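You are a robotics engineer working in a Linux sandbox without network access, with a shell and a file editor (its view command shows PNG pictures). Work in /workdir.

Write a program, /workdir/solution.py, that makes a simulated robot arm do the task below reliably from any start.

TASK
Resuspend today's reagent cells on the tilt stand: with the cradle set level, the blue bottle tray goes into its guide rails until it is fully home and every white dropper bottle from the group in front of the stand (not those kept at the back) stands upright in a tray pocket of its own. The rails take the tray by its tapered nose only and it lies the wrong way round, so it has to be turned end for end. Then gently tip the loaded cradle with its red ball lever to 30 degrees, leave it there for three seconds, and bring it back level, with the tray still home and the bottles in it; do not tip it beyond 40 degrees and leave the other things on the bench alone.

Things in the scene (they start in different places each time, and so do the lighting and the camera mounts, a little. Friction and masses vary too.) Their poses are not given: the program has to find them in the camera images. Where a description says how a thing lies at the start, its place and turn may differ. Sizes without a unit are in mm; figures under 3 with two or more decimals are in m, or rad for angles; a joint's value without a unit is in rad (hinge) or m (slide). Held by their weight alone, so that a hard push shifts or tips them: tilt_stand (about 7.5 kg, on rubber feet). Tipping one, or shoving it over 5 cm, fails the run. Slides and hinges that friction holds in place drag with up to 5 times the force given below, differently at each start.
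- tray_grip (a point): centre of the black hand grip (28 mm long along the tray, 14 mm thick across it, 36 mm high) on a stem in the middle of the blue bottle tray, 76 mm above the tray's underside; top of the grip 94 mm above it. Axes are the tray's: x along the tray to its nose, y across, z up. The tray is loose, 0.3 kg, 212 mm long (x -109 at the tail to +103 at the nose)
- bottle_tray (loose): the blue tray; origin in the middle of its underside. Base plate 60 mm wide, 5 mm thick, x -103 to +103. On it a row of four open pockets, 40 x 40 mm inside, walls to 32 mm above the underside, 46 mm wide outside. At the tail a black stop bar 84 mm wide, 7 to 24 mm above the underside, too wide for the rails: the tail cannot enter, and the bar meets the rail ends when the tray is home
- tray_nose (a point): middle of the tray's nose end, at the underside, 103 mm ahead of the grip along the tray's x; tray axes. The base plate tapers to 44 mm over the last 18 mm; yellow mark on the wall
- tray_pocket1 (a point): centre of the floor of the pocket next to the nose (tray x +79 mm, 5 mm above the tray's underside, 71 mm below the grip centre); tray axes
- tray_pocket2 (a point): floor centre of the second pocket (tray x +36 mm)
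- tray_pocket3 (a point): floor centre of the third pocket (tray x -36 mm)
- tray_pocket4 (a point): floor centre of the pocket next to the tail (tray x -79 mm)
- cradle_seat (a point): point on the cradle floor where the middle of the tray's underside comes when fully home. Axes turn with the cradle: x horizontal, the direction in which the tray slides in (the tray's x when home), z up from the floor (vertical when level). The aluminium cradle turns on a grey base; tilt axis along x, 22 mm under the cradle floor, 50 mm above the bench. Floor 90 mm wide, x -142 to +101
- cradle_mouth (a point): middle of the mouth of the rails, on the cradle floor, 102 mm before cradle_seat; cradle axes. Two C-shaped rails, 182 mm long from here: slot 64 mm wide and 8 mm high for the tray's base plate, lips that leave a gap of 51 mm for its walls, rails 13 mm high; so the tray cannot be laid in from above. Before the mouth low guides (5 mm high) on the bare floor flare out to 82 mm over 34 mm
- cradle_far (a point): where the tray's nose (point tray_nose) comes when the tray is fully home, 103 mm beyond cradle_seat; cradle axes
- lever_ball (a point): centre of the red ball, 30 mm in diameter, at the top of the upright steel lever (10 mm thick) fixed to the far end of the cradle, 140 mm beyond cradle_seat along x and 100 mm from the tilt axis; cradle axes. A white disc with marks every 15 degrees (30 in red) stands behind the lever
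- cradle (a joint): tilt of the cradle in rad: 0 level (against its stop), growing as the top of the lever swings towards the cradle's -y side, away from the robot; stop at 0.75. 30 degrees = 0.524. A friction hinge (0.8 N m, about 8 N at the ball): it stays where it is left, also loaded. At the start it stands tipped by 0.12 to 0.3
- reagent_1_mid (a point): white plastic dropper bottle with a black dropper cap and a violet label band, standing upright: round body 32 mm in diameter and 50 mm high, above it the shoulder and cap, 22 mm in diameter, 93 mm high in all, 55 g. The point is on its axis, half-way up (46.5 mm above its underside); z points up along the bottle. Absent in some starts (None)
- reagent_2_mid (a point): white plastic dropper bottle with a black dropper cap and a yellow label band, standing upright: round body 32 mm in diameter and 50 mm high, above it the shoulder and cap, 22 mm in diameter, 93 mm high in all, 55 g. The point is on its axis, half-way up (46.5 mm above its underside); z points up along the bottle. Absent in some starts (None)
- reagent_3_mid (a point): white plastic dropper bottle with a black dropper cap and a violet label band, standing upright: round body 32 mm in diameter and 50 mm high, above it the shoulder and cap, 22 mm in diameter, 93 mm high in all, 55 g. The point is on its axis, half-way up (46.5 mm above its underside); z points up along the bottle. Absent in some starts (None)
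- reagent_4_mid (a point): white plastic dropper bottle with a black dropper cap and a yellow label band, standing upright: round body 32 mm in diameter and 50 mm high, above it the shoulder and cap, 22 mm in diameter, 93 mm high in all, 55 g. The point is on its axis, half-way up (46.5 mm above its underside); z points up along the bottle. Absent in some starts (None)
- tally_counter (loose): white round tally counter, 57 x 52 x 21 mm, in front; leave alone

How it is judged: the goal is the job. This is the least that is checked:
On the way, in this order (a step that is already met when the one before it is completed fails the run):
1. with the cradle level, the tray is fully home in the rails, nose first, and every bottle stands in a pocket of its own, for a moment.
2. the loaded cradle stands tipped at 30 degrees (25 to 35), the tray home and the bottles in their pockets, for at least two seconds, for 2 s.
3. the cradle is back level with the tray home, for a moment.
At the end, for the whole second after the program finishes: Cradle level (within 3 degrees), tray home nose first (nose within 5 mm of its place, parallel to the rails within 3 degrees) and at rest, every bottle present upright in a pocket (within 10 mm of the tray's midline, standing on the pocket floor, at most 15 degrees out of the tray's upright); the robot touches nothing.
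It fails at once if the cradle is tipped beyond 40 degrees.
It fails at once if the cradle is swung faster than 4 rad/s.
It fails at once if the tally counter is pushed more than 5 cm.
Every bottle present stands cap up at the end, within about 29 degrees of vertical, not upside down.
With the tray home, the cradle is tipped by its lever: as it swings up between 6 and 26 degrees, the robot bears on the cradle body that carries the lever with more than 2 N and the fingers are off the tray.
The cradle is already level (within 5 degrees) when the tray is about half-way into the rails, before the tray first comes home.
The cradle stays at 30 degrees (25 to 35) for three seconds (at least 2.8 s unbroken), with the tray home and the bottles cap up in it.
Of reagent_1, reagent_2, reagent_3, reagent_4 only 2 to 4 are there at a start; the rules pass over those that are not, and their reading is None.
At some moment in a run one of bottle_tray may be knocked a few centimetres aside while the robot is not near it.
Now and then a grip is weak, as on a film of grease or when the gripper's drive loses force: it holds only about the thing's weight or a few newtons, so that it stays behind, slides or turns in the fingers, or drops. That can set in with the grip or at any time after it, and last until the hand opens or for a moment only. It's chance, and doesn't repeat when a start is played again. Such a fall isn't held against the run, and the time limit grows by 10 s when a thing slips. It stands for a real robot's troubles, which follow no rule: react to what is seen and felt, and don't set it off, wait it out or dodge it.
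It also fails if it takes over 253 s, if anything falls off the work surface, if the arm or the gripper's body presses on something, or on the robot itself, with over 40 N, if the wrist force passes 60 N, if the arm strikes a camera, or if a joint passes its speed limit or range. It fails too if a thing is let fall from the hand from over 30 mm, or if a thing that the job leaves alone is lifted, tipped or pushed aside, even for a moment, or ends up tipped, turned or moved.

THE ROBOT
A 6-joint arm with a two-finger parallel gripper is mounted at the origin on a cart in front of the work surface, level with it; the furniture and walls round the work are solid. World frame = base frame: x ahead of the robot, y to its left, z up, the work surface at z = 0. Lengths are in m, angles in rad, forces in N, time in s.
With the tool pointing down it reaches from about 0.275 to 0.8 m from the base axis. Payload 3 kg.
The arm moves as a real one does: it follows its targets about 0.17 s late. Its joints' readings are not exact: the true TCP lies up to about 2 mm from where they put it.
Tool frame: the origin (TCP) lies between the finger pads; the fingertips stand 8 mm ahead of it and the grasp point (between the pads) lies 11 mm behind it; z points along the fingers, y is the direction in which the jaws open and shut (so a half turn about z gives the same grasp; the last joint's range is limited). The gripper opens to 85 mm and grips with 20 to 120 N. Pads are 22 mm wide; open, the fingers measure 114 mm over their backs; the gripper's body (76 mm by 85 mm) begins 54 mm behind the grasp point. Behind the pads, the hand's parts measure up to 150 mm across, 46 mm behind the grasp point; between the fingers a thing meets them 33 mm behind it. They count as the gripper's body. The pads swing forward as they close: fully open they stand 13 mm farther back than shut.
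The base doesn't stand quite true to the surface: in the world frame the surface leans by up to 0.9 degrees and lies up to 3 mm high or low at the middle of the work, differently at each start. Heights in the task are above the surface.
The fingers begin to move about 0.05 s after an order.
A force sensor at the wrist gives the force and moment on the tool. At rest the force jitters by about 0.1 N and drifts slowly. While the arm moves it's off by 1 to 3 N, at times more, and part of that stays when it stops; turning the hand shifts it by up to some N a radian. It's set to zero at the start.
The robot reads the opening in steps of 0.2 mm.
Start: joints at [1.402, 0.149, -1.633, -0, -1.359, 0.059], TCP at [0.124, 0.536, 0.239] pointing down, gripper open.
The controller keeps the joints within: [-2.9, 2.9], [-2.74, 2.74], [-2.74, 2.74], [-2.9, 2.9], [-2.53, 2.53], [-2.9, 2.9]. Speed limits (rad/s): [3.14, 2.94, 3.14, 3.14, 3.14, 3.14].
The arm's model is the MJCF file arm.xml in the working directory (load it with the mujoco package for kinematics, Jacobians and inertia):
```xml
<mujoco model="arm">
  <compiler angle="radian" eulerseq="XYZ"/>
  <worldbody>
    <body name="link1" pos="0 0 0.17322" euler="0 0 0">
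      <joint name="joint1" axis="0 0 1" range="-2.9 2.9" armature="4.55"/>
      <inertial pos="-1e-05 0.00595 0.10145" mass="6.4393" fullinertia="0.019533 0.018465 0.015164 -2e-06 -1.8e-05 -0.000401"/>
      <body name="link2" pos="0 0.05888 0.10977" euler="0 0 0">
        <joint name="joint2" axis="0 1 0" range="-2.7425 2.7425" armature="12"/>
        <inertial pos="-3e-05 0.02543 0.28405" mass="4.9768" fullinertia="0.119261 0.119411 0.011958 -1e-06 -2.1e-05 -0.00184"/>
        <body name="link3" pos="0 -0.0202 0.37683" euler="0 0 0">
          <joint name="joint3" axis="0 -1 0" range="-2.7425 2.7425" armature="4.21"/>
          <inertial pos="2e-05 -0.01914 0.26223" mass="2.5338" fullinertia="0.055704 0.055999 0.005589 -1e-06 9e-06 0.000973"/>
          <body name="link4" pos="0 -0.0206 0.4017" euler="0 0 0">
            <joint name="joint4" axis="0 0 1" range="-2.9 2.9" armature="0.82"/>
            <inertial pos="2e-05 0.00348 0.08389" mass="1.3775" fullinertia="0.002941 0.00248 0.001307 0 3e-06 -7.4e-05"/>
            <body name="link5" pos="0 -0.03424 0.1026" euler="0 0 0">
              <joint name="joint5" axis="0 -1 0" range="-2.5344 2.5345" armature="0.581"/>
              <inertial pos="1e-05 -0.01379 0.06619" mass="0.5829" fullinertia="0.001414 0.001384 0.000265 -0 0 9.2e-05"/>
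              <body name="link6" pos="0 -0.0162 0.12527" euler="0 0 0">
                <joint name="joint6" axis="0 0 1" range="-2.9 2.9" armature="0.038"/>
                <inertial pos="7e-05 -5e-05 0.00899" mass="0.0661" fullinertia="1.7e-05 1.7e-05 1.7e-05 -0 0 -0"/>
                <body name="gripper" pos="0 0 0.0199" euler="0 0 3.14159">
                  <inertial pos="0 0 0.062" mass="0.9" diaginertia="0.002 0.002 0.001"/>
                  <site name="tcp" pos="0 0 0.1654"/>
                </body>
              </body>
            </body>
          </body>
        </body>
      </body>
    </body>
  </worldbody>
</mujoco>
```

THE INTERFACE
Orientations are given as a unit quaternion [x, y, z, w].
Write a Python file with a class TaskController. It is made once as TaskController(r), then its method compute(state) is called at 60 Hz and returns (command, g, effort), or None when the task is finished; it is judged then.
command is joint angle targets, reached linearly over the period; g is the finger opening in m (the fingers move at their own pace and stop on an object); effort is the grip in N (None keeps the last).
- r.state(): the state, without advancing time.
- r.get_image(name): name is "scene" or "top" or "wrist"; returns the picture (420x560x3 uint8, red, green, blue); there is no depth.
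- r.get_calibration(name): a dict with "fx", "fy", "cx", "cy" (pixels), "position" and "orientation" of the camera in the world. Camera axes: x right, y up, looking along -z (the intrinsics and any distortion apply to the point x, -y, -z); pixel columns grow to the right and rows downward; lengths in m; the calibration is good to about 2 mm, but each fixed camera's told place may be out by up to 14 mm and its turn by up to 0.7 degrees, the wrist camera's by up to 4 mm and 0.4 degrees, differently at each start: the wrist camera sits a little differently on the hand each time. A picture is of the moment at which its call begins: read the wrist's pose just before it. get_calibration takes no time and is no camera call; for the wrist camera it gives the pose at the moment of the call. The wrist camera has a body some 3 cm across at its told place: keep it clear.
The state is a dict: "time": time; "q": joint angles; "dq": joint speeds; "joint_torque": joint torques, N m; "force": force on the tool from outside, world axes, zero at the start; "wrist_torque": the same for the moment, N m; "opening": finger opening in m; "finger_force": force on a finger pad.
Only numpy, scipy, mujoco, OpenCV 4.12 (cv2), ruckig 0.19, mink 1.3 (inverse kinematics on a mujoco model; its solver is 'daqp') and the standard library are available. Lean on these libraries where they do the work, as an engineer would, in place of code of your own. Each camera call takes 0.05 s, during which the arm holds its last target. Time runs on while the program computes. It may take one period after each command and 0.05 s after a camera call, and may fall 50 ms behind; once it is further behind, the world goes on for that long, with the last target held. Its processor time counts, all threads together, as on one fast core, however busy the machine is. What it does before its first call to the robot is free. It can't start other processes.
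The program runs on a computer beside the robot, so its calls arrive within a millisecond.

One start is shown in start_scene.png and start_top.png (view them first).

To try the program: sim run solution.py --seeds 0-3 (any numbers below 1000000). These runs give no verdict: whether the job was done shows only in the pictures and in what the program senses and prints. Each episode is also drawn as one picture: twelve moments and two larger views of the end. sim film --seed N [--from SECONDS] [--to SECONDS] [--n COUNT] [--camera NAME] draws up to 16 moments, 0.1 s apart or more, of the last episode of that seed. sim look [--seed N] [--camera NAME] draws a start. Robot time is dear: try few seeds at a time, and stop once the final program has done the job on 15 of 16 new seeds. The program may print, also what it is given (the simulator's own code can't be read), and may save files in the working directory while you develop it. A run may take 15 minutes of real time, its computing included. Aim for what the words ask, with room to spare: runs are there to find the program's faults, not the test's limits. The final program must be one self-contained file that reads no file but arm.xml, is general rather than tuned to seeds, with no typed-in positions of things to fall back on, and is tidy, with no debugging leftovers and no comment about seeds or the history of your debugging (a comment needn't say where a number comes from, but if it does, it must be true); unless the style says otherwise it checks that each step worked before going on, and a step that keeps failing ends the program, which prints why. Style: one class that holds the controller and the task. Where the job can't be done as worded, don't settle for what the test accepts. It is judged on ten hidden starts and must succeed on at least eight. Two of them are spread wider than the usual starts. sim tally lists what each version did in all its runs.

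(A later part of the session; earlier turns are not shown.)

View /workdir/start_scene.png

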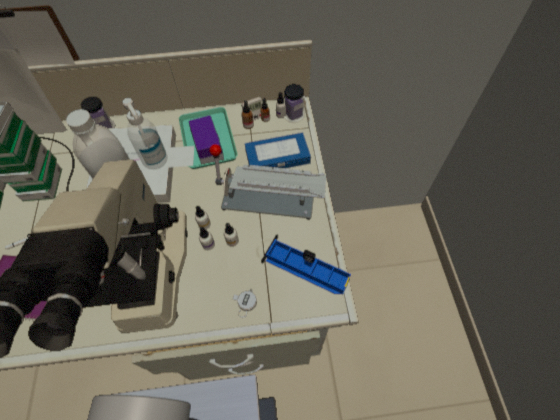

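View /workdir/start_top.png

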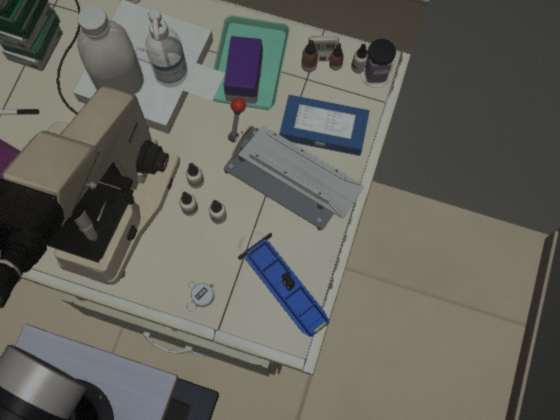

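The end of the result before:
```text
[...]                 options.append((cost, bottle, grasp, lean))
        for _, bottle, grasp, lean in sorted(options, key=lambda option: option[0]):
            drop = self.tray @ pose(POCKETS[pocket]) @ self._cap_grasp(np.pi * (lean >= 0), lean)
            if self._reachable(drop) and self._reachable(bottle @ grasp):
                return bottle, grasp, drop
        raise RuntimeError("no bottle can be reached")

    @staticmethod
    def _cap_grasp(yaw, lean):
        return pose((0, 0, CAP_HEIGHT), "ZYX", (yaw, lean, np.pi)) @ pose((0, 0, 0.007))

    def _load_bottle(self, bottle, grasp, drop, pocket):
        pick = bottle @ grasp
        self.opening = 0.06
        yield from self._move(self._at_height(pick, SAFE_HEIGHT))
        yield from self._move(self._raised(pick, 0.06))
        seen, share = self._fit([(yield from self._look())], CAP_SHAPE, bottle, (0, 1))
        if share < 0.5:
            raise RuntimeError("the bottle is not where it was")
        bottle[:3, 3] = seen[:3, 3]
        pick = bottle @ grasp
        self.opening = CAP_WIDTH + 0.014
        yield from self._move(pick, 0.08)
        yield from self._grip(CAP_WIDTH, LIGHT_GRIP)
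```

```bash
cd /workdir; PYTHONPATH=dev python - <<'E'
from ed import Ed
e=Ed()
e('"blue": 4 * blueness - 0.3','"blue": 4 * blueness - 0.5')
e('np.ones((3, 3))) > 0.5','np.ones((3, 3))) > 0.8')
e("if seen[2, 2] > np.cos(0.08):","if abs(seen[2, 0]) < 0.05 and abs(seen[2, 1]) < 0.14:")
e('''                if (norm(obstacles[:, :2] - spot[:2], axis=1).min() > 0.05
                        and self._clearance(drop, 0.06, obstacles) > 0.01 and self._reachable(drop)):''','''                free = norm(obstacles[:, :2] - spot[:2], axis=1).min() > 0.05
                if free and self._clearance(drop, 0.06, obstacles) > 0.01 and self._reachable(drop):''')
e('''            return pose(s * shift) @ start @ nudge(np.r_[0, 0, 0, s * swing]) @ pose(angles=s * twist)''','''            turn = nudge(np.r_[0, 0, 0, s * swing]) @ pose(angles=s * twist)
            return pose(s * shift) @ start @ turn''')
e('''        mouth = MOUTH_X - NOSE_X
''','''        # Glide down to the floor; if the nose catches on the lips, come in again lower.
        mouth = MOUTH_X - NOSE_X
''')
e('''sink * (self.refuge is not None))''','''sink * carried)''')
e("    def _push_home(self, grasp):","    def _push_home(self, grasp, carried):")
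e("self._push_home(grasp)","self._push_home(grasp, carried=not in_rails)")
e.save()
E
python dev/t5.py | cut -c1-125; python dev/replay.py | awk '{print}' | cut -c1-90 | tail -42
```

```text
(0.5, 0.5, 0.5)
   99028 11 26 0.025 [-131.1  161.6  -79.1   -0.2    0.4  170.6] [None, None, None] 
   93003 11 24 0.01 [-167.4  192.7  -76.4   -0.2    3.  -170.3] [None, None, None, None] [ 0.6733 -0.0988  0.148 ] [array([27
   93003 52 19 0.004 [ 1.  -0.4  0.   0.  -0.  -0.2] [3, 0, 1, 2] 
   90448 11 24 0.018 [-115.1  138.6  -79.4   -0.4    1.3  170. ] [None, None, None, None] [ 0.654  -0.0971  0.148 ] [array([2
   90448 52 20 0.009 [ 1.3 -0.1  0.   0.  -0.  -0. ] [3, 1, 0, 2] 
   90856 11 23 -0.004 [-175.1  163.1  -79.    -1.9    0.3  165.4] [None, None, None, None] [ 0.6284 -0.0899  0.148 ] [array([
   90856 44 21 -0.01 [ 0.5  0.3 -0.   0.   0.   0.1] [1, 0, None, None] 
   119152 86 20 0.01 [ 1.2 -0.2 -0.   0.  -0.   0. ] [3, 0, 1, 2] 
(1.35, 1.35, 1.35)
   99028 11 26 0.026 [-131.1  161.6  -79.6    0.2    1.   170.6] [None, None, None] 
   93003 11 24 0.01 [-167.4  192.8  -76.5   -0.2    3.1 -170.3] [None, None, None, None] [ 0.6731 -0.099   0.148 ] [array([27
   93003 52 18 0.002 [ 1.  -0.3 -0.   0.  -0.  -0.2] [0, 3, 1, 2] 
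   90448 11 24 0.017 [-115.   138.7  -79.5   -0.2    1.3  170. ] [None, None, None, None] [ 0.6537 -0.0971  0.148 ] [array([2
   90448 52 19 0.009 [ 1.3 -0.3 -0.   0.   0.  -0.1] [3, 1, 0, 2] 
   90856 11 23 -0.004 [-175.3  163.1  -79.1   -0.9    3.   165.4] [None, None, None, None] [ 0.6285 -0.0898  0.148 ] [array([
   90856 44 22 -0.01 [0.4 0.2 0.  0.  0.  0. ] [1, 0, None, None] 
   119152 86 20 0.01 [ 1.2 -0.2 -0.   0.   0.  -0. ] [3, 0, 1, 2] 
(1.12, 1, 0.82)
   99028 11 26 0.023 [-131.5  161.8  -78.7    0.1    0.1  170.6] [None, None, None] 
   93003 11 24 0.01 [-167.3  192.1  -77.1    2.9   -9.4 -170.2] [None, None, None, None] [ 0.6735 -0.0987  0.148 ] [array([27
   93003 52 19 0.004 [ 1.  -0.3  0.  -0.  -0.  -0.1] [3, 0, 1, 2] 
   90448 11 24 0.019 [-115.2  138.6  -79.4   -0.3    1.2  170. ] [None, None, None, None] [ 0.6538 -0.097   0.148 ] [array([2
   90448 52 19 0.009 [ 1.3 -0.2 -0.   0.  -0.  -0.1] [3, 1, 0, 2] 
   90856 11 23 -0.004 [-175.1  163.2  -79.1   -2.4   -0.4  165.4] [None, None, None, None] [ 0.6285 -0.0896  0.148 ] [array([
   90856 44 22 -0.01 [0.5 0.2 0.  0.  0.  0. ] [1, None, 0, None] 
   119152 86 21 0.012 [ 1.1 -0.2  0.  -0.  -0.  -0. ] [3, 0, 1, 2] 
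(0.86, 1, 1.16)
   99028 11 25 0.036 [-131.3  160.7  -80.8   -0.1    1.   170.6] [None, None, None] 
   93003 11 24 0.009 [-167.3  192.4  -76.3    0.1   -3.6 -170.2] [None, None, None, None] [ 0.673  -0.0987  0.148 ] [array([2
   93003 52 18 0.002 [ 0.9 -0.3  0.  -0.  -0.  -0.1] [3, 0, 1, 2] 
   90448 11 24 0.019 [-115.1  138.6  -79.2   -0.4    1.2  170. ] [None, None, None, None] [ 0.6537 -0.0971  0.148 ] [array([2
   90448 52 19 0.009 [ 1.2 -0.2  0.   0.  -0.  -0.1] [3, 1, 0, 2] 
   90856 11 23 -0.005 [-175.1  163.2  -78.6   -1.5    0.2  165.4] [None, None, None, None] [ 0.6286 -0.0898  0.148 ] [array([
   90856 44 22 -0.011 [ 0.5  0.3  0.  -0.  -0.   0.1] [1, 0, None, None] 
   119152 86 20 0.012 [ 1.2 -0.3 -0.  -0.  -0.  -0.1] [3, 1, 0, 2] 
119152 20 [-136.2  146.   -78.3    0.1   -0.   173. ] 0.89 0 0 1.2
119152 31 [-138.   147.2  -77.8   -0.2    0.4   -7. ] 0.93 0 0 1.3
119152 42 [ 1.2  0.1  0.  -0.   0.  -0. ] 0.79 461 292 0.8
119152 48 [ 1.2  0.1  0.   0.  -0.   0. ] 0.78 441 283 0.5
119152 56 [ 1.1  0.   0.  -0.  -0.   0. ] 0.78 453 288 0.5
119152 80 [ 1.1 -0.1 -0.   0.  -0.  -0. ] 0.77 439 283 0.5
119152 86 [ 1.2 -0.4  0.  -0.  -0.   0. ] 0.71 366 250 0.4
119152 91 [ 1.3 -0.4  0.   0.   0.  -0. ] 0.71 369 248 0.6
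119152 97 [ 1.3 -0.2  0.   0.  -0.   0. ] 0.71 378 250 0.4
83572 11 [-143.7  100.1  -76.6   -0.6    3.7 -171.8] 0.84 0 0 0.9
83572 22 [ 1.1  0.1  0.   0.  -0.   0.1] 0.8 476 296 0.4
83572 33 [ 1.2  0.   0.  -0.  -0.   0.1] 0.78 469 292 0.5
83572 52 [1.1 0.1 0.  0.  0.  0.1] 0.8 476 297 0.4
83572 58 [ 1.3 -0.3  0.  -0.   0.  -0. ] 0.69 372 243 0.4
90448 11 [-115.1  138.5  -79.5   -0.3    1.3  170. ] 0.9 0 0 0.8
90448 22 [ 1.3  0.   0.  -0.   0.  -0.1] 0.74 451 267 0.4
90448 46 [ 1.1  0.1  0.   0.  -0.  -0. ] 0.73 413 266 0.6
90448 52 [ 1.3 -0.2  0.  -0.   0.  -0.1] 0.7 375 241 0.7
90856 11 [-175.1  163.1  -79.    -1.9   -0.1  165.4] 0.9 0 0 0.7
90856 22 [ 0.4  0.4 -0.  -0.  -0.   0. ] 0.73 370 243 0.5
90856 26 [ 0.5  0.4 -0.   0.   0.   0. ] 0.72 373 242 0.5
90856 35 [ 0.4  0.4  0.  -0.  -0.   0.1] 0.71 375 240 0.4
90856 44 [ 0.5  0.4 -0.   0.   0.   0. ] 0.7 368 239 0.8
90856 48 [0.5 0.4 0.  0.  0.  0. ] 0.7 369 243 0.7
90856 57 [0.4 0.3 0.  0.  0.  0.1] 0.7 375 256 0.7
90856 61 [0.3 0.3 0.  0.  0.  0. ] 0.71 367 261 0.8
93003 11 [-167.4  192.8  -76.6    0.1    2.6 -170.3] 0.85 0 0 1.2
93003 22 [ 1.  -0.1  0.   0.   0.   0. ] 0.81 475 303 0.8
93003 46 [ 1.1 -0.1 -0.   0.   0.  -0. ] 0.79 475 305 0.6
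93003 52 [ 1.  -0.3  0.  -0.   0.  -0.2] 0.71 379 245 0.5
93387 11 [-168.9  149.1  -78.3   -1.7    1.2  169. ] 0.91 0 0 0.7
93387 22 [ 0.6 -0.4  0.  -0.   0.  -0.1] 0.81 346 286 0.4
93387 46 [ 0.8 -0.4  0.  -0.  -0.   0. ] 0.81 352 301 0.4
93387 53 [ 0.7 -0.4 -0.   0.  -0.  -0. ] 0.7 306 253 0.4
99028 11 [-131.4  161.   -80.3   -0.1    0.9  170.6] 0.89 0 0 0.8
99028 15 [-131.3  160.9  -81.    -0.3    1.1  170.6] 0.9 0 0 0.9
99028 19 [-175.8  186.4  -81.3   -3.2    1.8  167. ] 0.89 0 0 1.1
99028 23 [-175.9  186.4  -81.7   -2.6    2.2  167. ] 0.88 0 0 1.1
99028 27 [-175.5  186.9  -80.5   -3.9    1.5  167. ] 0.87 0 0 1.1
99028 38 [ 1.4 -0.1  0.  -0.   0.   0.1] 0.83 480 316 0.7
99028 57 [ 1.2 -0.1  0.  -0.  -0.  -0. ] 0.78 441 291 0.7
99028 63 [ 1.1 -0.4 -0.   0.  -0.  -0.1] 0.76 421 289 0.7
```

```bash
cd /workdir; PYTHONPATH=dev python - <<'E'
from ed import Ed
e=Ed()
e.between("        self.tray = self._fit_tray(views, self.tray, range(6)","    def _present_tray",'''        seen = inv(self.level) @ self.tray
        flat = self.level @ pose(seen[:3, 3], "Z", np.arctan2(seen[1, 0], seen[0, 0]))
        flat = self._fit_tray(views, flat, (0, 1, 2, 5), tolerance=0.015)
        askew, share = self._fit(views, TRAY_SHAPE, self.tray, range(6))
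        self.tray = askew if share > self._share(views, TRAY_SHAPE, flat) + 0.1 else flat

''')
e('"""Measure the loose tray from close by."""','"""Measure the loose tray from close by; it lies flat unless the pictures say not."""')
e.save()
E
time sim run solution.py --seeds 100-103
```

```text
seed 100: ran (107.86 s, 1.93 s of it while the program computed)
  peaks (forces smoothed over 0.04 s; joint_speed as a share of its limit): {'wrist_N': 17.39, 'joint_speed': 0.5}
  printed:
    Done: 2 bottles in pockets, held at 29.5 degrees; now the cradle is at 0.6 degrees and the tray 1.5 mm from its seat.
seed 101: ran (118.45 s, 2.63 s of it while the program computed)
  peaks (forces smoothed over 0.04 s; joint_speed as a share of its limit): {'wrist_N': 16.78, 'joint_speed': 0.5}
  printed:
    32.9 s, insert tray: the tray is not where it was
    Done: 2 bottles in pockets, held at 29.4 degrees; now the cradle is at -0.7 degrees and the tray 1.3 mm from its seat.
seed 102: ran (123.37 s, 2.31 s of it while the program computed)
  peaks (forces smoothed over 0.04 s; joint_speed as a share of its limit): {'wrist_N': 17.68, 'joint_speed': 0.59}
  printed:
    61.1 s, load bottles: the grip has gone weak
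    Done: 2 bottles in pockets, held at 29.4 degrees; now the cradle is at 0.3 degrees and the tray 1.5 mm from its seat.
seed 103: ran (132.28 s, 3.85 s of it while the program computed)
  peaks (forces smoothed over 0.04 s; joint_speed as a share of its limit): {'wrist_N': 17.12, 'joint_speed': 0.5}
  printed:
    33.2 s, insert tray: the tray is not where it was
    Done: 3 bottles in pockets, held at 29.6 degrees; now the cradle is at -0.4 degrees and the tray 1.4 mm from its seat.
seed 100 drawn, picture: /workdir/pics/film_24_100.png
seed 101 drawn, picture: /workdir/pics/film_24_101.png
seed 102 drawn, picture: /workdir/pics/film_24_102.png
seed 103 drawn, picture: /workdir/pics/film_24_103.png
4 run

real	7m26.271s
user	0m0.074s
sys	0m0.018s
```

```bash
cd /workdir; for s in 101 103; do sim film --seed $s --from 24 --to 34 --n 8 --camera wrist; done; ls -t pics | head -2; python -c "
import cv2,glob,os,numpy as np
f=sorted(glob.glob('pics/part*'),key=os.path.getmtime)[-2:]
cv2.imwrite('dev/a.png',np.vstack([cv2.imread(x) for x in f]))"
```

View /workdir/dev/a.png

```text
picture: /workdir/pics/part_3_101.png
picture: /workdir/pics/part_4_103.png
part_4_103.png
part_3_101.png
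```

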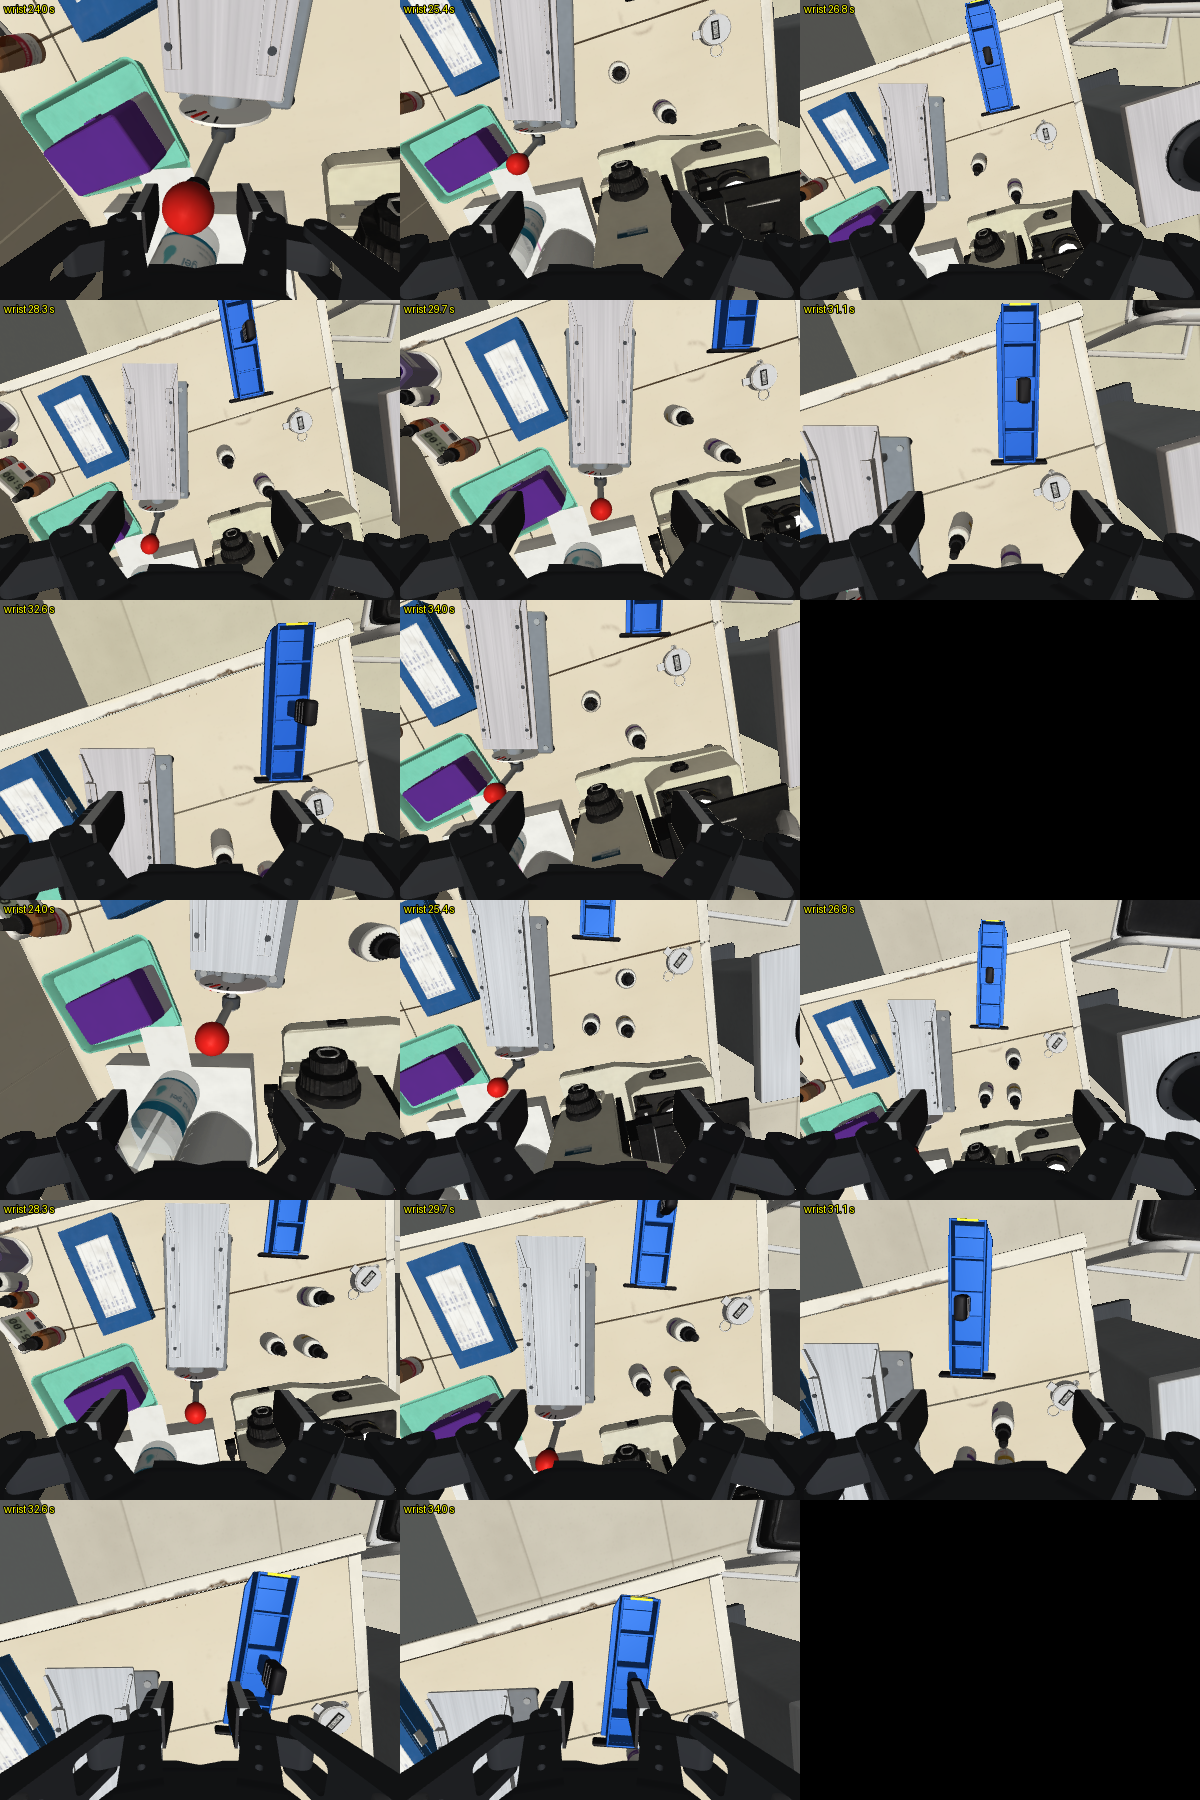

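```bash
cd /workdir; sim run solution.py --seeds 104-107; sim run solution.py --seeds 108-111
```

```text
seed 104: ran (119.07 s, 1.9 s of it while the program computed)
  peaks (forces smoothed over 0.04 s; joint_speed as a share of its limit): {'wrist_N': 16.5, 'joint_speed': 0.54}
  printed:
    32.2 s, insert tray: the tray is not where it was
    Done: 2 bottles in pockets, held at 29.1 degrees; now the cradle is at 0.7 degrees and the tray 1.5 mm from its seat.
seed 105: ran (124.34 s, 3.61 s of it while the program computed)
  peaks (forces smoothed over 0.04 s; joint_speed as a share of its limit): {'wrist_N': 18.95, 'joint_speed': 0.5}
  printed:
    62.0 s, load bottles: the grip has gone weak
    Done: 2 bottles in pockets, held at 29.7 degrees; now the cradle is at 0.3 degrees and the tray 1.3 mm from its seat.
seed 106: ran (151.12 s, 2.27 s of it while the program computed)
  peaks (forces smoothed over 0.04 s; joint_speed as a share of its limit): {'wrist_N': 29.15, 'joint_speed': 0.53}
  printed:
    89.4 s, load bottles: the grip has gone weak
    Done: 3 bottles in pockets, held at 29.1 degrees; now the cradle is at -0.4 degrees and the tray 1.4 mm from its seat.
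seed 107: ran (136.32 s, 3.28 s of it while the program computed)
  peaks (forces smoothed over 0.04 s; joint_speed as a share of its limit): {'wrist_N': 17.2, 'joint_speed': 0.5}
  printed:
    73.2 s, load bottles: the grip has gone weak
    Done: 3 bottles in pockets, held at 29.7 degrees; now the cradle is at 0.5 degrees and the tray 1.3 mm from its seat.
seed 104 drawn, picture: /workdir/pics/film_28_104.png
seed 105 drawn, picture: /workdir/pics/film_28_105.png
seed 106 drawn, picture: /workdir/pics/film_28_106.png
seed 107 drawn, picture: /workdir/pics/film_28_107.png
4 run
seed 108: ran (118.94 s, 2.48 s of it while the program computed)
  peaks (forces smoothed over 0.04 s; joint_speed as a share of its limit): {'wrist_N': 16.45, 'joint_speed': 0.5}
  printed:
    34.0 s, insert tray: the tray is not where it was
    Done: 2 bottles in pockets, held at 29.7 degrees; now the cradle is at -0.7 degrees and the tray 1.7 mm from its seat.
seed 109: ran (133.92 s, 1.73 s of it while the program computed)
  peaks (forces smoothed over 0.04 s; joint_speed as a share of its limit): {'wrist_N': 18.0, 'joint_speed': 0.5}
  printed:
    Done: 4 bottles in pockets, held at 29.0 degrees; now the cradle is at -0.5 degrees and the tray 1.4 mm from its seat.
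seed 110: ran (148.27 s, 2.48 s of it while the program computed)
  peaks (forces smoothed over 0.04 s; joint_speed as a share of its limit): {'wrist_N': 17.48, 'joint_speed': 0.5}
  printed:
    Done: 4 bottles in pockets, held at 29.2 degrees; now the cradle is at -0.5 degrees and the tray 1.4 mm from its seat.
seed 111: ran (120.04 s, 1.71 s of it while the program computed)
  peaks (forces smoothed over 0.04 s; joint_speed as a share of its limit): {'wrist_N': 16.4, 'joint_speed': 0.5}
  printed:
    Done: 3 bottles in pockets, held at 29.7 degrees; now the cradle is at -0.1 degrees and the tray 1.2 mm from its seat.
seed 108 drawn, picture: /workdir/pics/film_32_108.png
seed 109 drawn, picture: /workdir/pics/film_32_109.png
seed 110 drawn, picture: /workdir/pics/film_32_110.png
seed 111 drawn, picture: /workdir/pics/film_32_111.png
4 run
```

```bash
cd /workdir; sim run solution.py --seeds 112-115; sim tally; python -c "
import cv2,glob,numpy as np
l=[]
for s in range(100,116):
    im=cv2.imread(glob.glob(f'pics/film_*_{s}.png')[0])[675:,:600]; im=cv2.resize(im,(500,375),interpolation=cv2.INTER_AREA); cv2.putText(im,str(s),(5,360),0,1,(0,255,255),2); l.append(im)
cv2.imwrite('dev/a.png',np.vstack([np.hstack(l[k:k+4]) for k in range(0,16,4)]))"
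for s in 104 108; do sim film --seed $s --from 27 --to 34 --n 8 --camera wrist; done; sim film --seed 110 --from 48 --to 72 --n 8 --camera wrist; sim film --seed 106 --from 48 --to 104 --n 8 --camera wrist;  python -c "
import cv2,glob,os,numpy as np
f=[cv2.imread(x) for x in sorted(glob.glob('pics/part*'),key=os.path.getmtime)[-4:]]
cv2.imwrite('dev/b.png',np.vstack([np.hstack(f[:2]),np.hstack(f[2:])]))"
```

View /workdir/dev/a.png

View /workdir/dev/b.png

```text
seed 112: ran (130.24 s, 2.44 s of it while the program computed)
  peaks (forces smoothed over 0.04 s; joint_speed as a share of its limit): {'wrist_N': 16.45, 'joint_speed': 0.54}
  printed:
    32.7 s, insert tray: the tray is not where it was
    Done: 3 bottles in pockets, held at 29.2 degrees; now the cradle is at -0.7 degrees and the tray 1.1 mm from its seat.
seed 113: ran (121.55 s, 2.95 s of it while the program computed)
  peaks (forces smoothed over 0.04 s; joint_speed as a share of its limit): {'wrist_N': 17.71, 'joint_speed': 0.59}
  printed:
    Done: 3 bottles in pockets, held at 30.0 degrees; now the cradle is at 0.7 degrees and the tray 1.3 mm from its seat.
seed 114: ran (137.38 s, 2.77 s of it while the program computed)
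  peaks (forces smoothed over 0.04 s; joint_speed as a share of its limit): {'wrist_N': 17.57, 'joint_speed': 0.51}
  printed:
    Done: 4 bottles in pockets, held at 29.9 degrees; now the cradle is at -0.5 degrees and the tray 1.4 mm from its seat.
seed 115: ran (123.01 s, 3.14 s of it while the program computed)
  peaks (forces smoothed over 0.04 s; joint_speed as a share of its limit): {'wrist_N': 18.94, 'joint_speed': 0.5}
  printed:
    Done: 3 bottles in pockets, held at 29.2 degrees; now the cradle is at 0.5 degrees and the tray 1.4 mm from its seat.
seed 112 drawn, picture: /workdir/pics/film_36_112.png
seed 113 drawn, picture: /workdir/pics/film_36_113.png
seed 114 drawn, picture: /workdir/pics/film_36_114.png
seed 115 drawn, picture: /workdir/pics/film_36_115.png
4 run
version 1, dev/p0.py: 4 runs, on seeds 0-3; peak wrist force 0 N, highest fall 0 mm, largest shift of a thing to be left alone 0 mm
version 2, dev/p1.py: 1 runs, on seeds 1; peak wrist force 1 N, highest fall 0 mm, largest shift of a thing to be left alone 0 mm
version 3, dev/p2.py: 1 runs, on seeds 1; peak wrist force 2 N, highest fall 0 mm, largest shift of a thing to be left alone 0 mm
version 4, dev/p3.py: 1 runs, on seeds 1; peak wrist force 1 N, highest fall 0 mm, largest shift of a thing to be left alone 0 mm
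version 5, dev/logged.py: 1 runs, on seeds 1; peak wrist force 2 N, highest fall 0 mm, largest shift of a thing to be left alone 0 mm
version 6, dev/logged.py: 1 runs, on seeds 1; peak wrist force 36 N, highest fall 0 mm, largest shift of a thing to be left alone 0 mm
version 7, dev/logged.py: 1 runs, on seeds 1; peak wrist force 20 N, highest fall 0 mm, largest shift of a thing to be left alone 0 mm
version 8, dev/logged.py: 2 runs, on seeds 0,2; peak wrist force 22 N, highest fall 1 mm, largest shift of a thing to be left alone 0 mm
version 9, dev/logged.py: 2 runs, on seeds 3,6; peak wrist force 51 N, highest fall 12 mm, largest shift of a thing to be left alone 0 mm
version 10, dev/logged.py: 2 runs, on seeds 4-5; peak wrist force 21 N, highest fall 0 mm, largest shift of a thing to be left alone 0 mm
version 11, dev/logged.py: 4 runs, on seeds 5,7-9; peak wrist force 20 N, highest fall 0 mm, largest shift of a thing to be left alone 0 mm
version 12, solution.py as it stands: 16 runs, on seeds 100-115; peak wrist force 29 N, highest fall 0 mm, largest shift of a thing to be left alone 0 mm
picture: /workdir/pics/part_5_104.png
picture: /workdir/pics/part_6_108.png
picture: /workdir/pics/part_7_110.png
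picture: /workdir/pics/part_8_106.png
```

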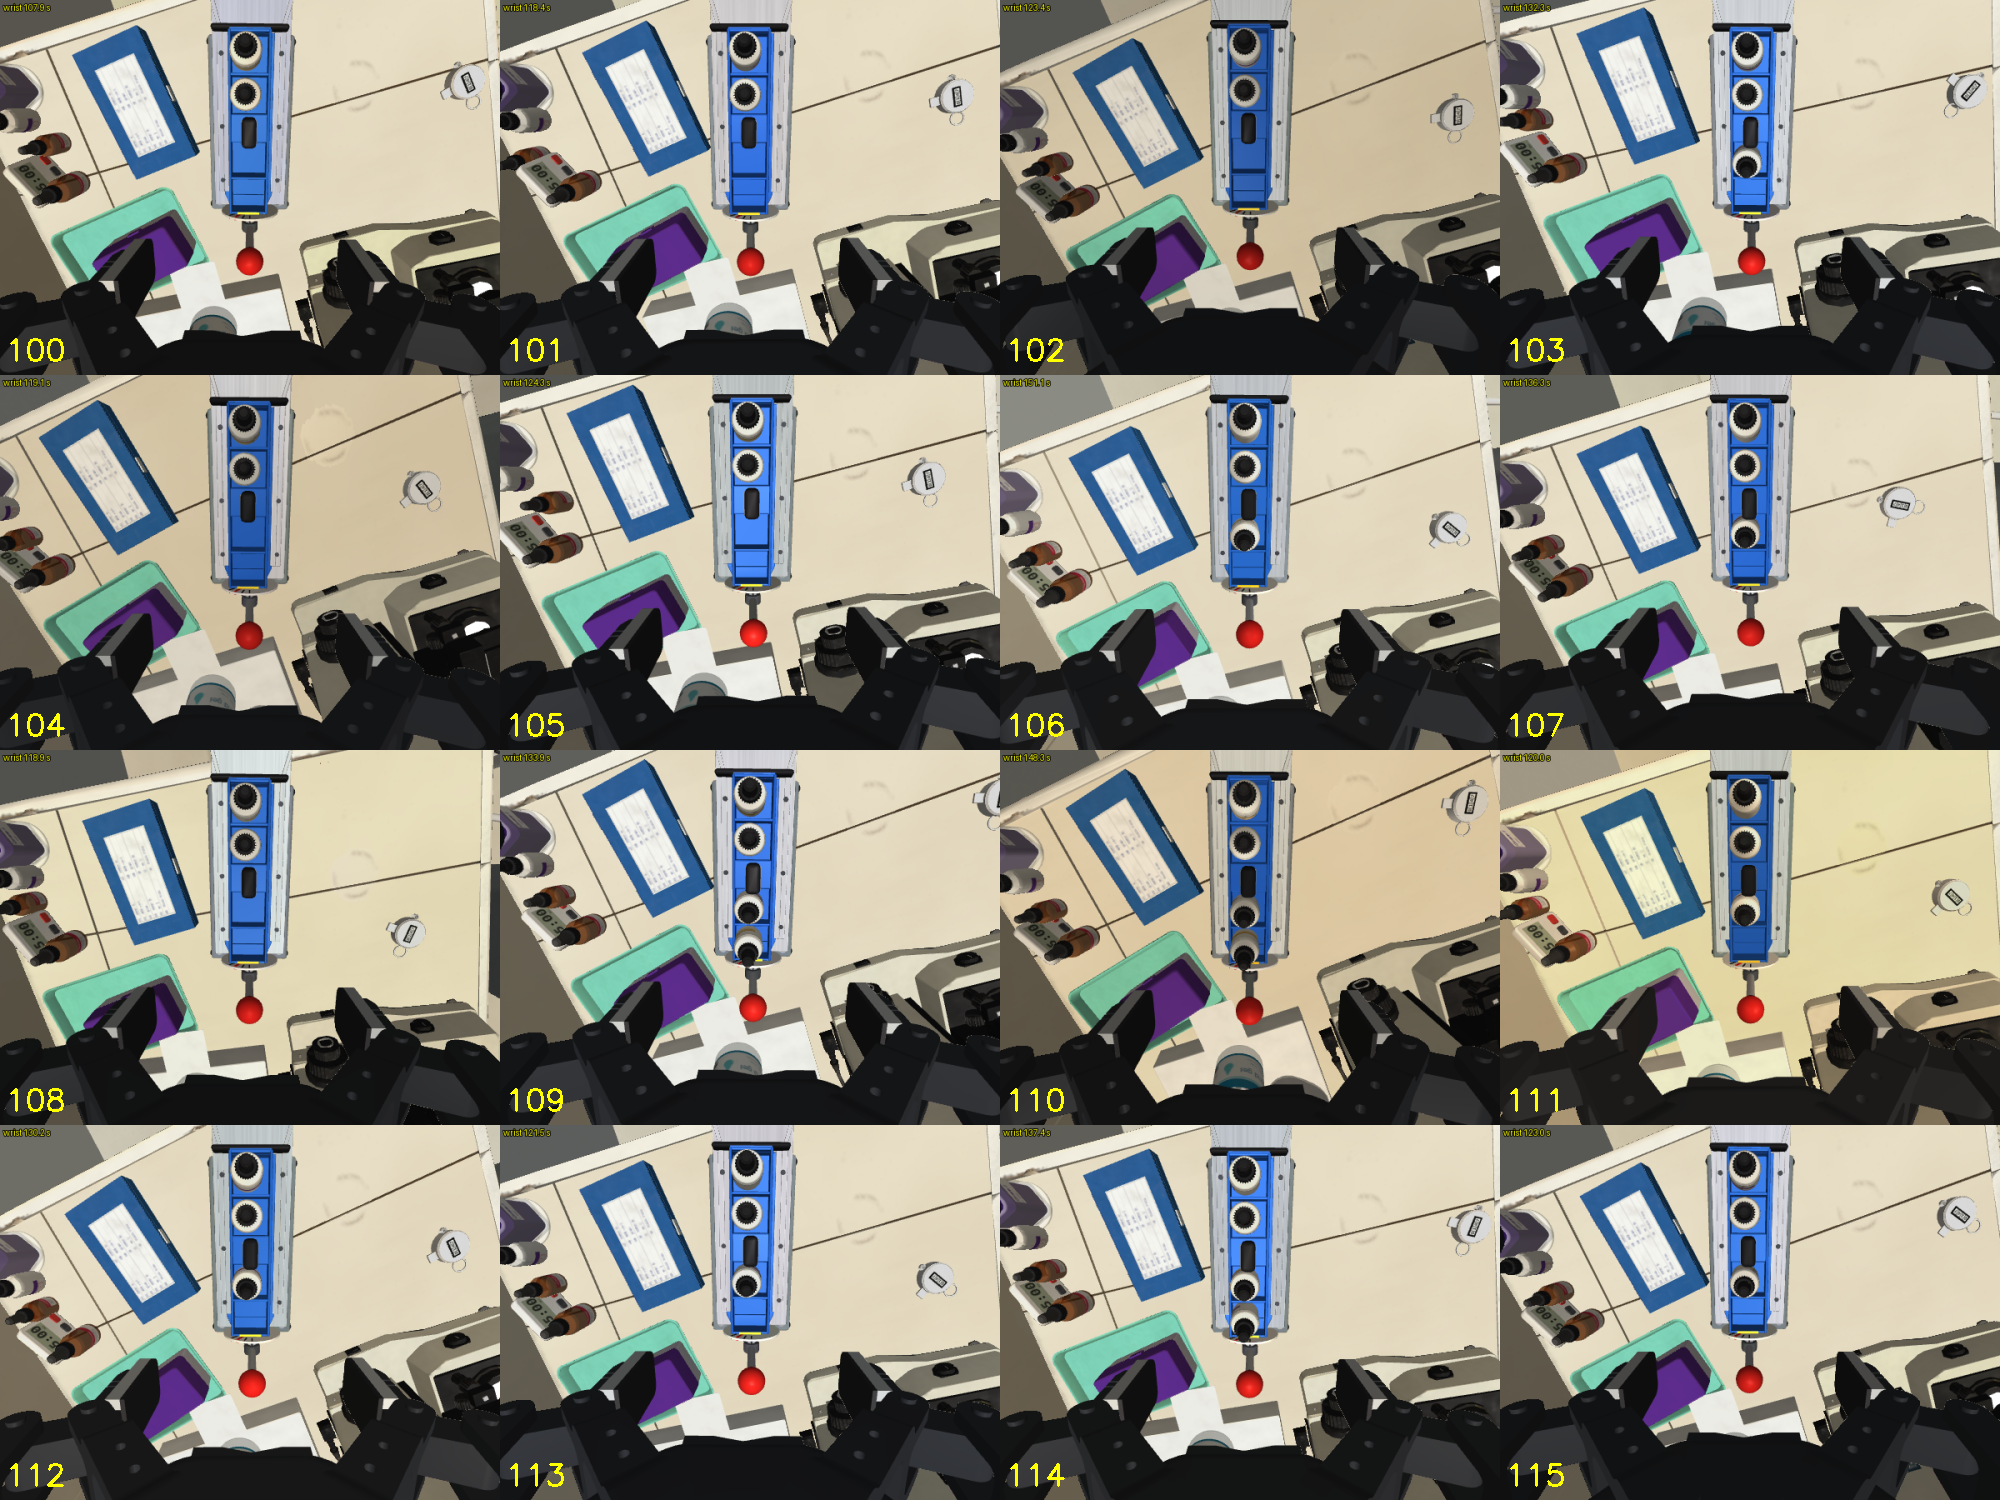

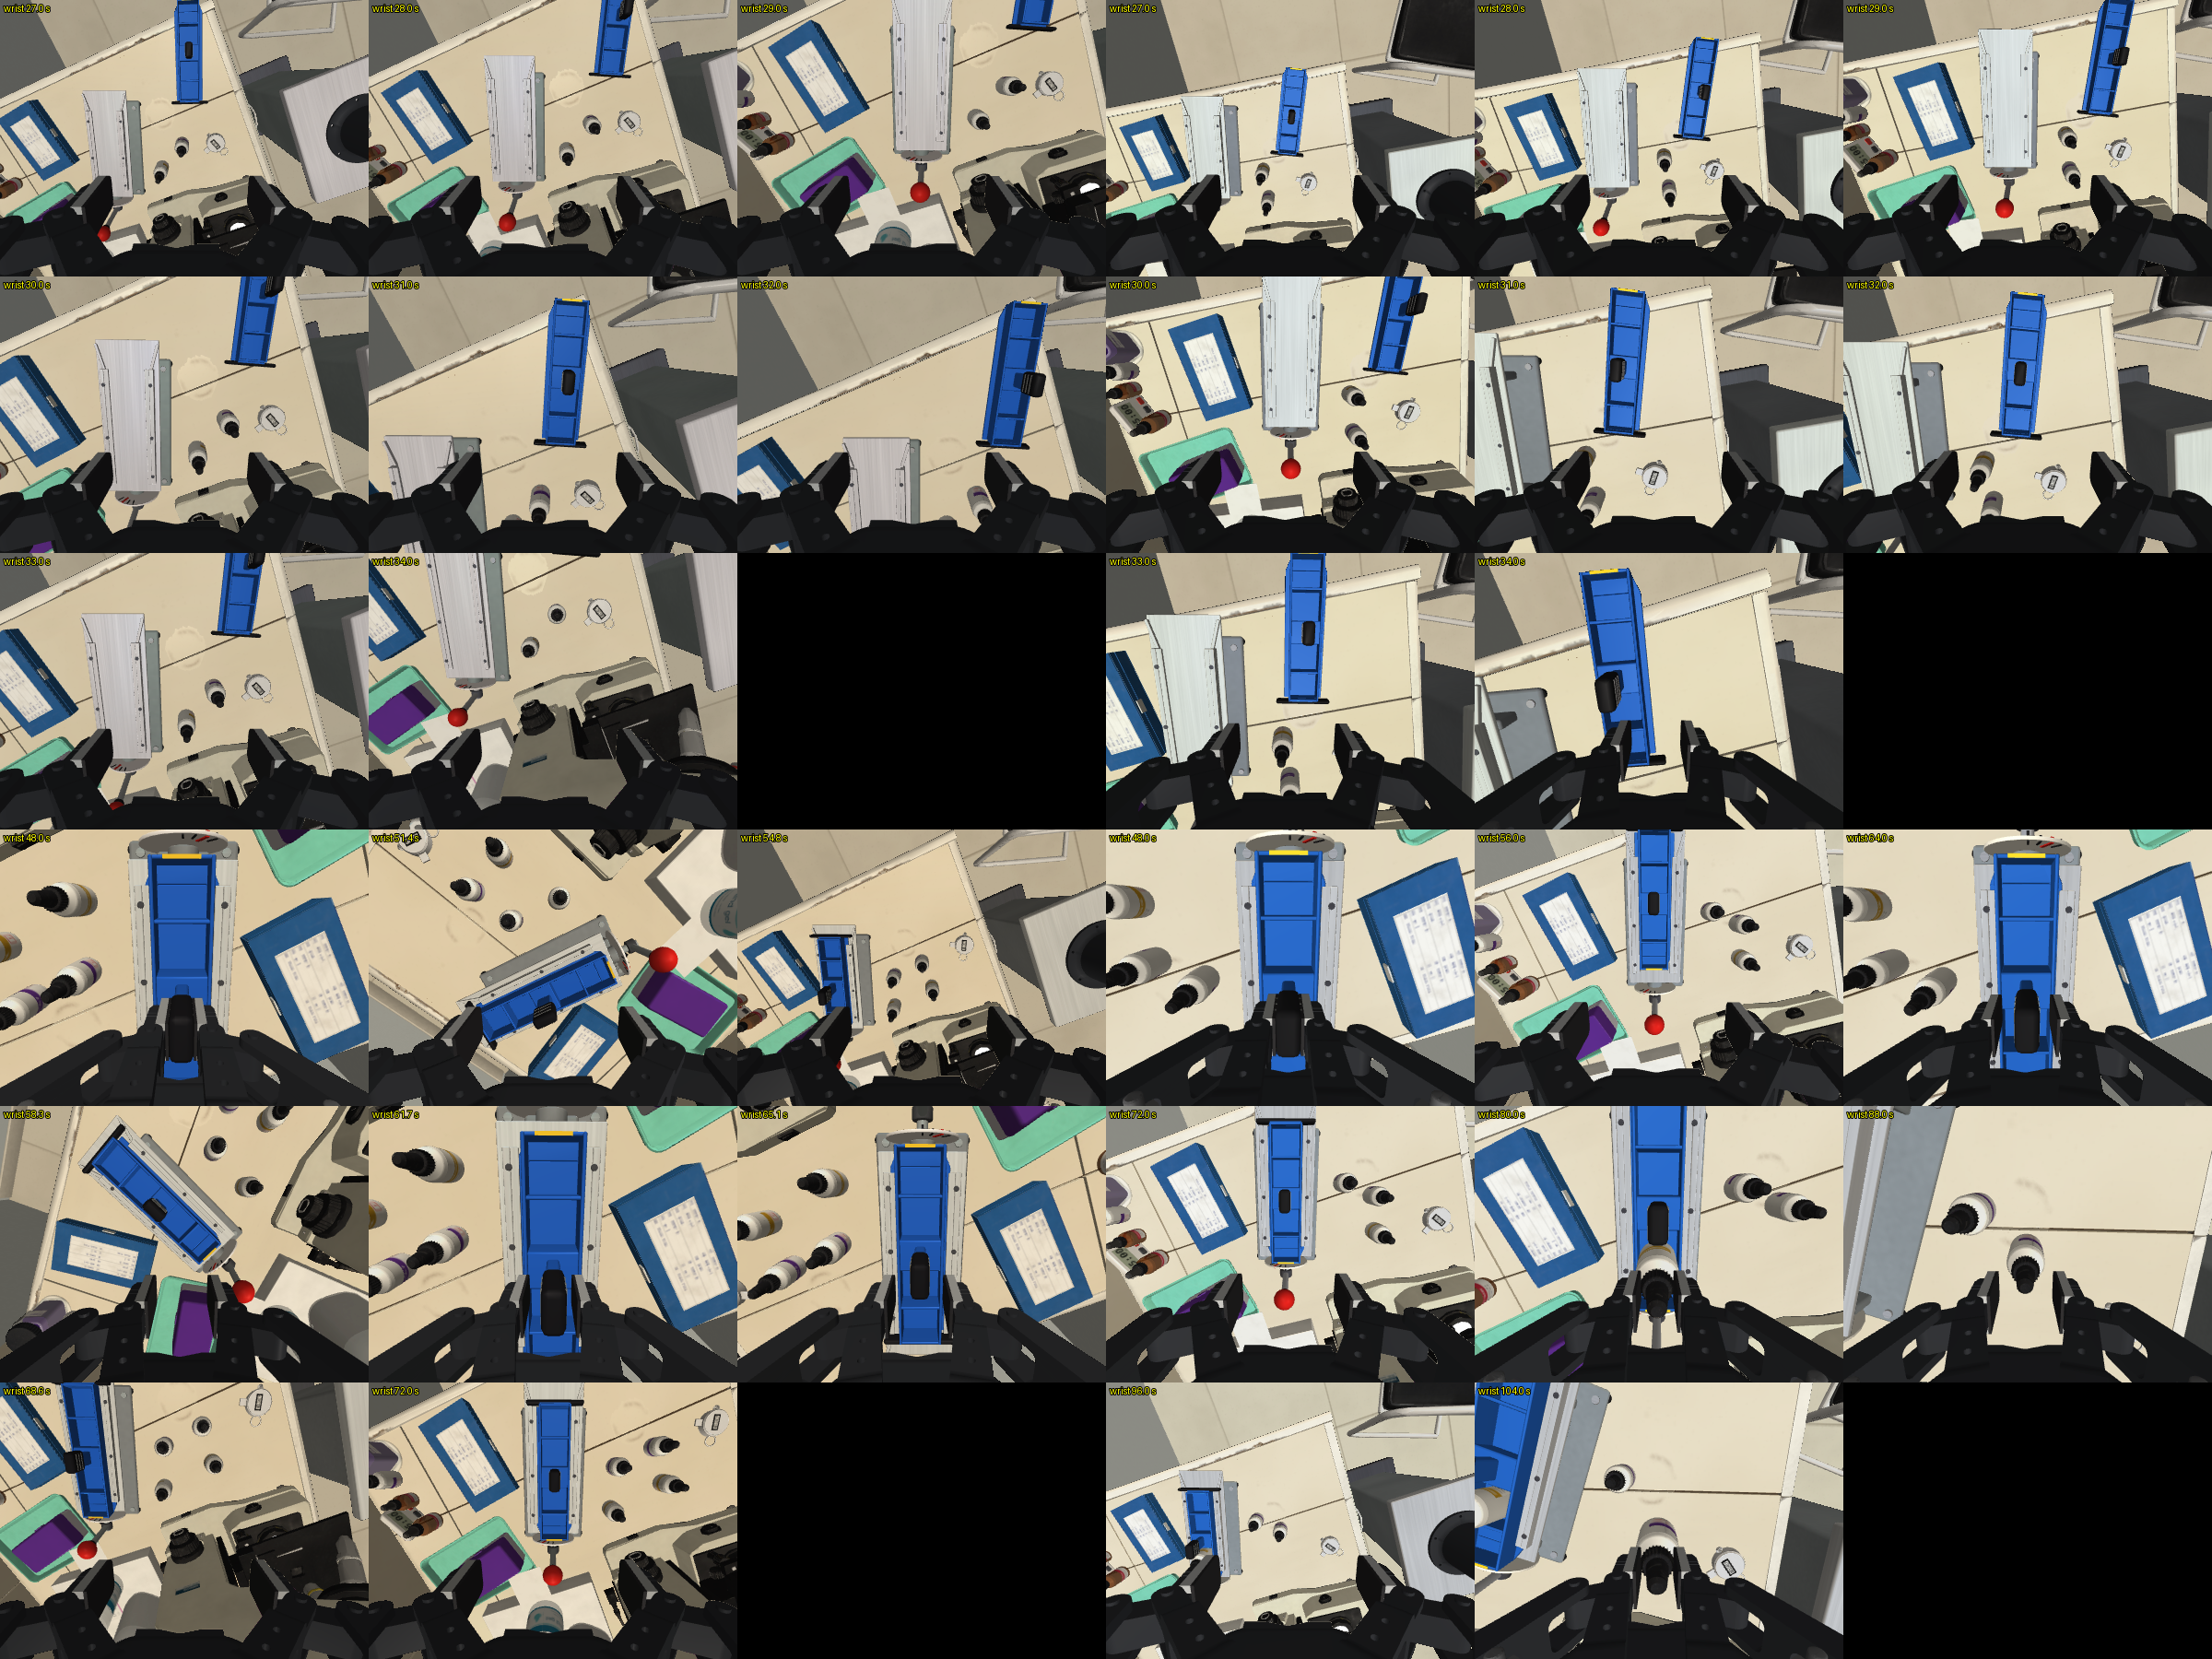

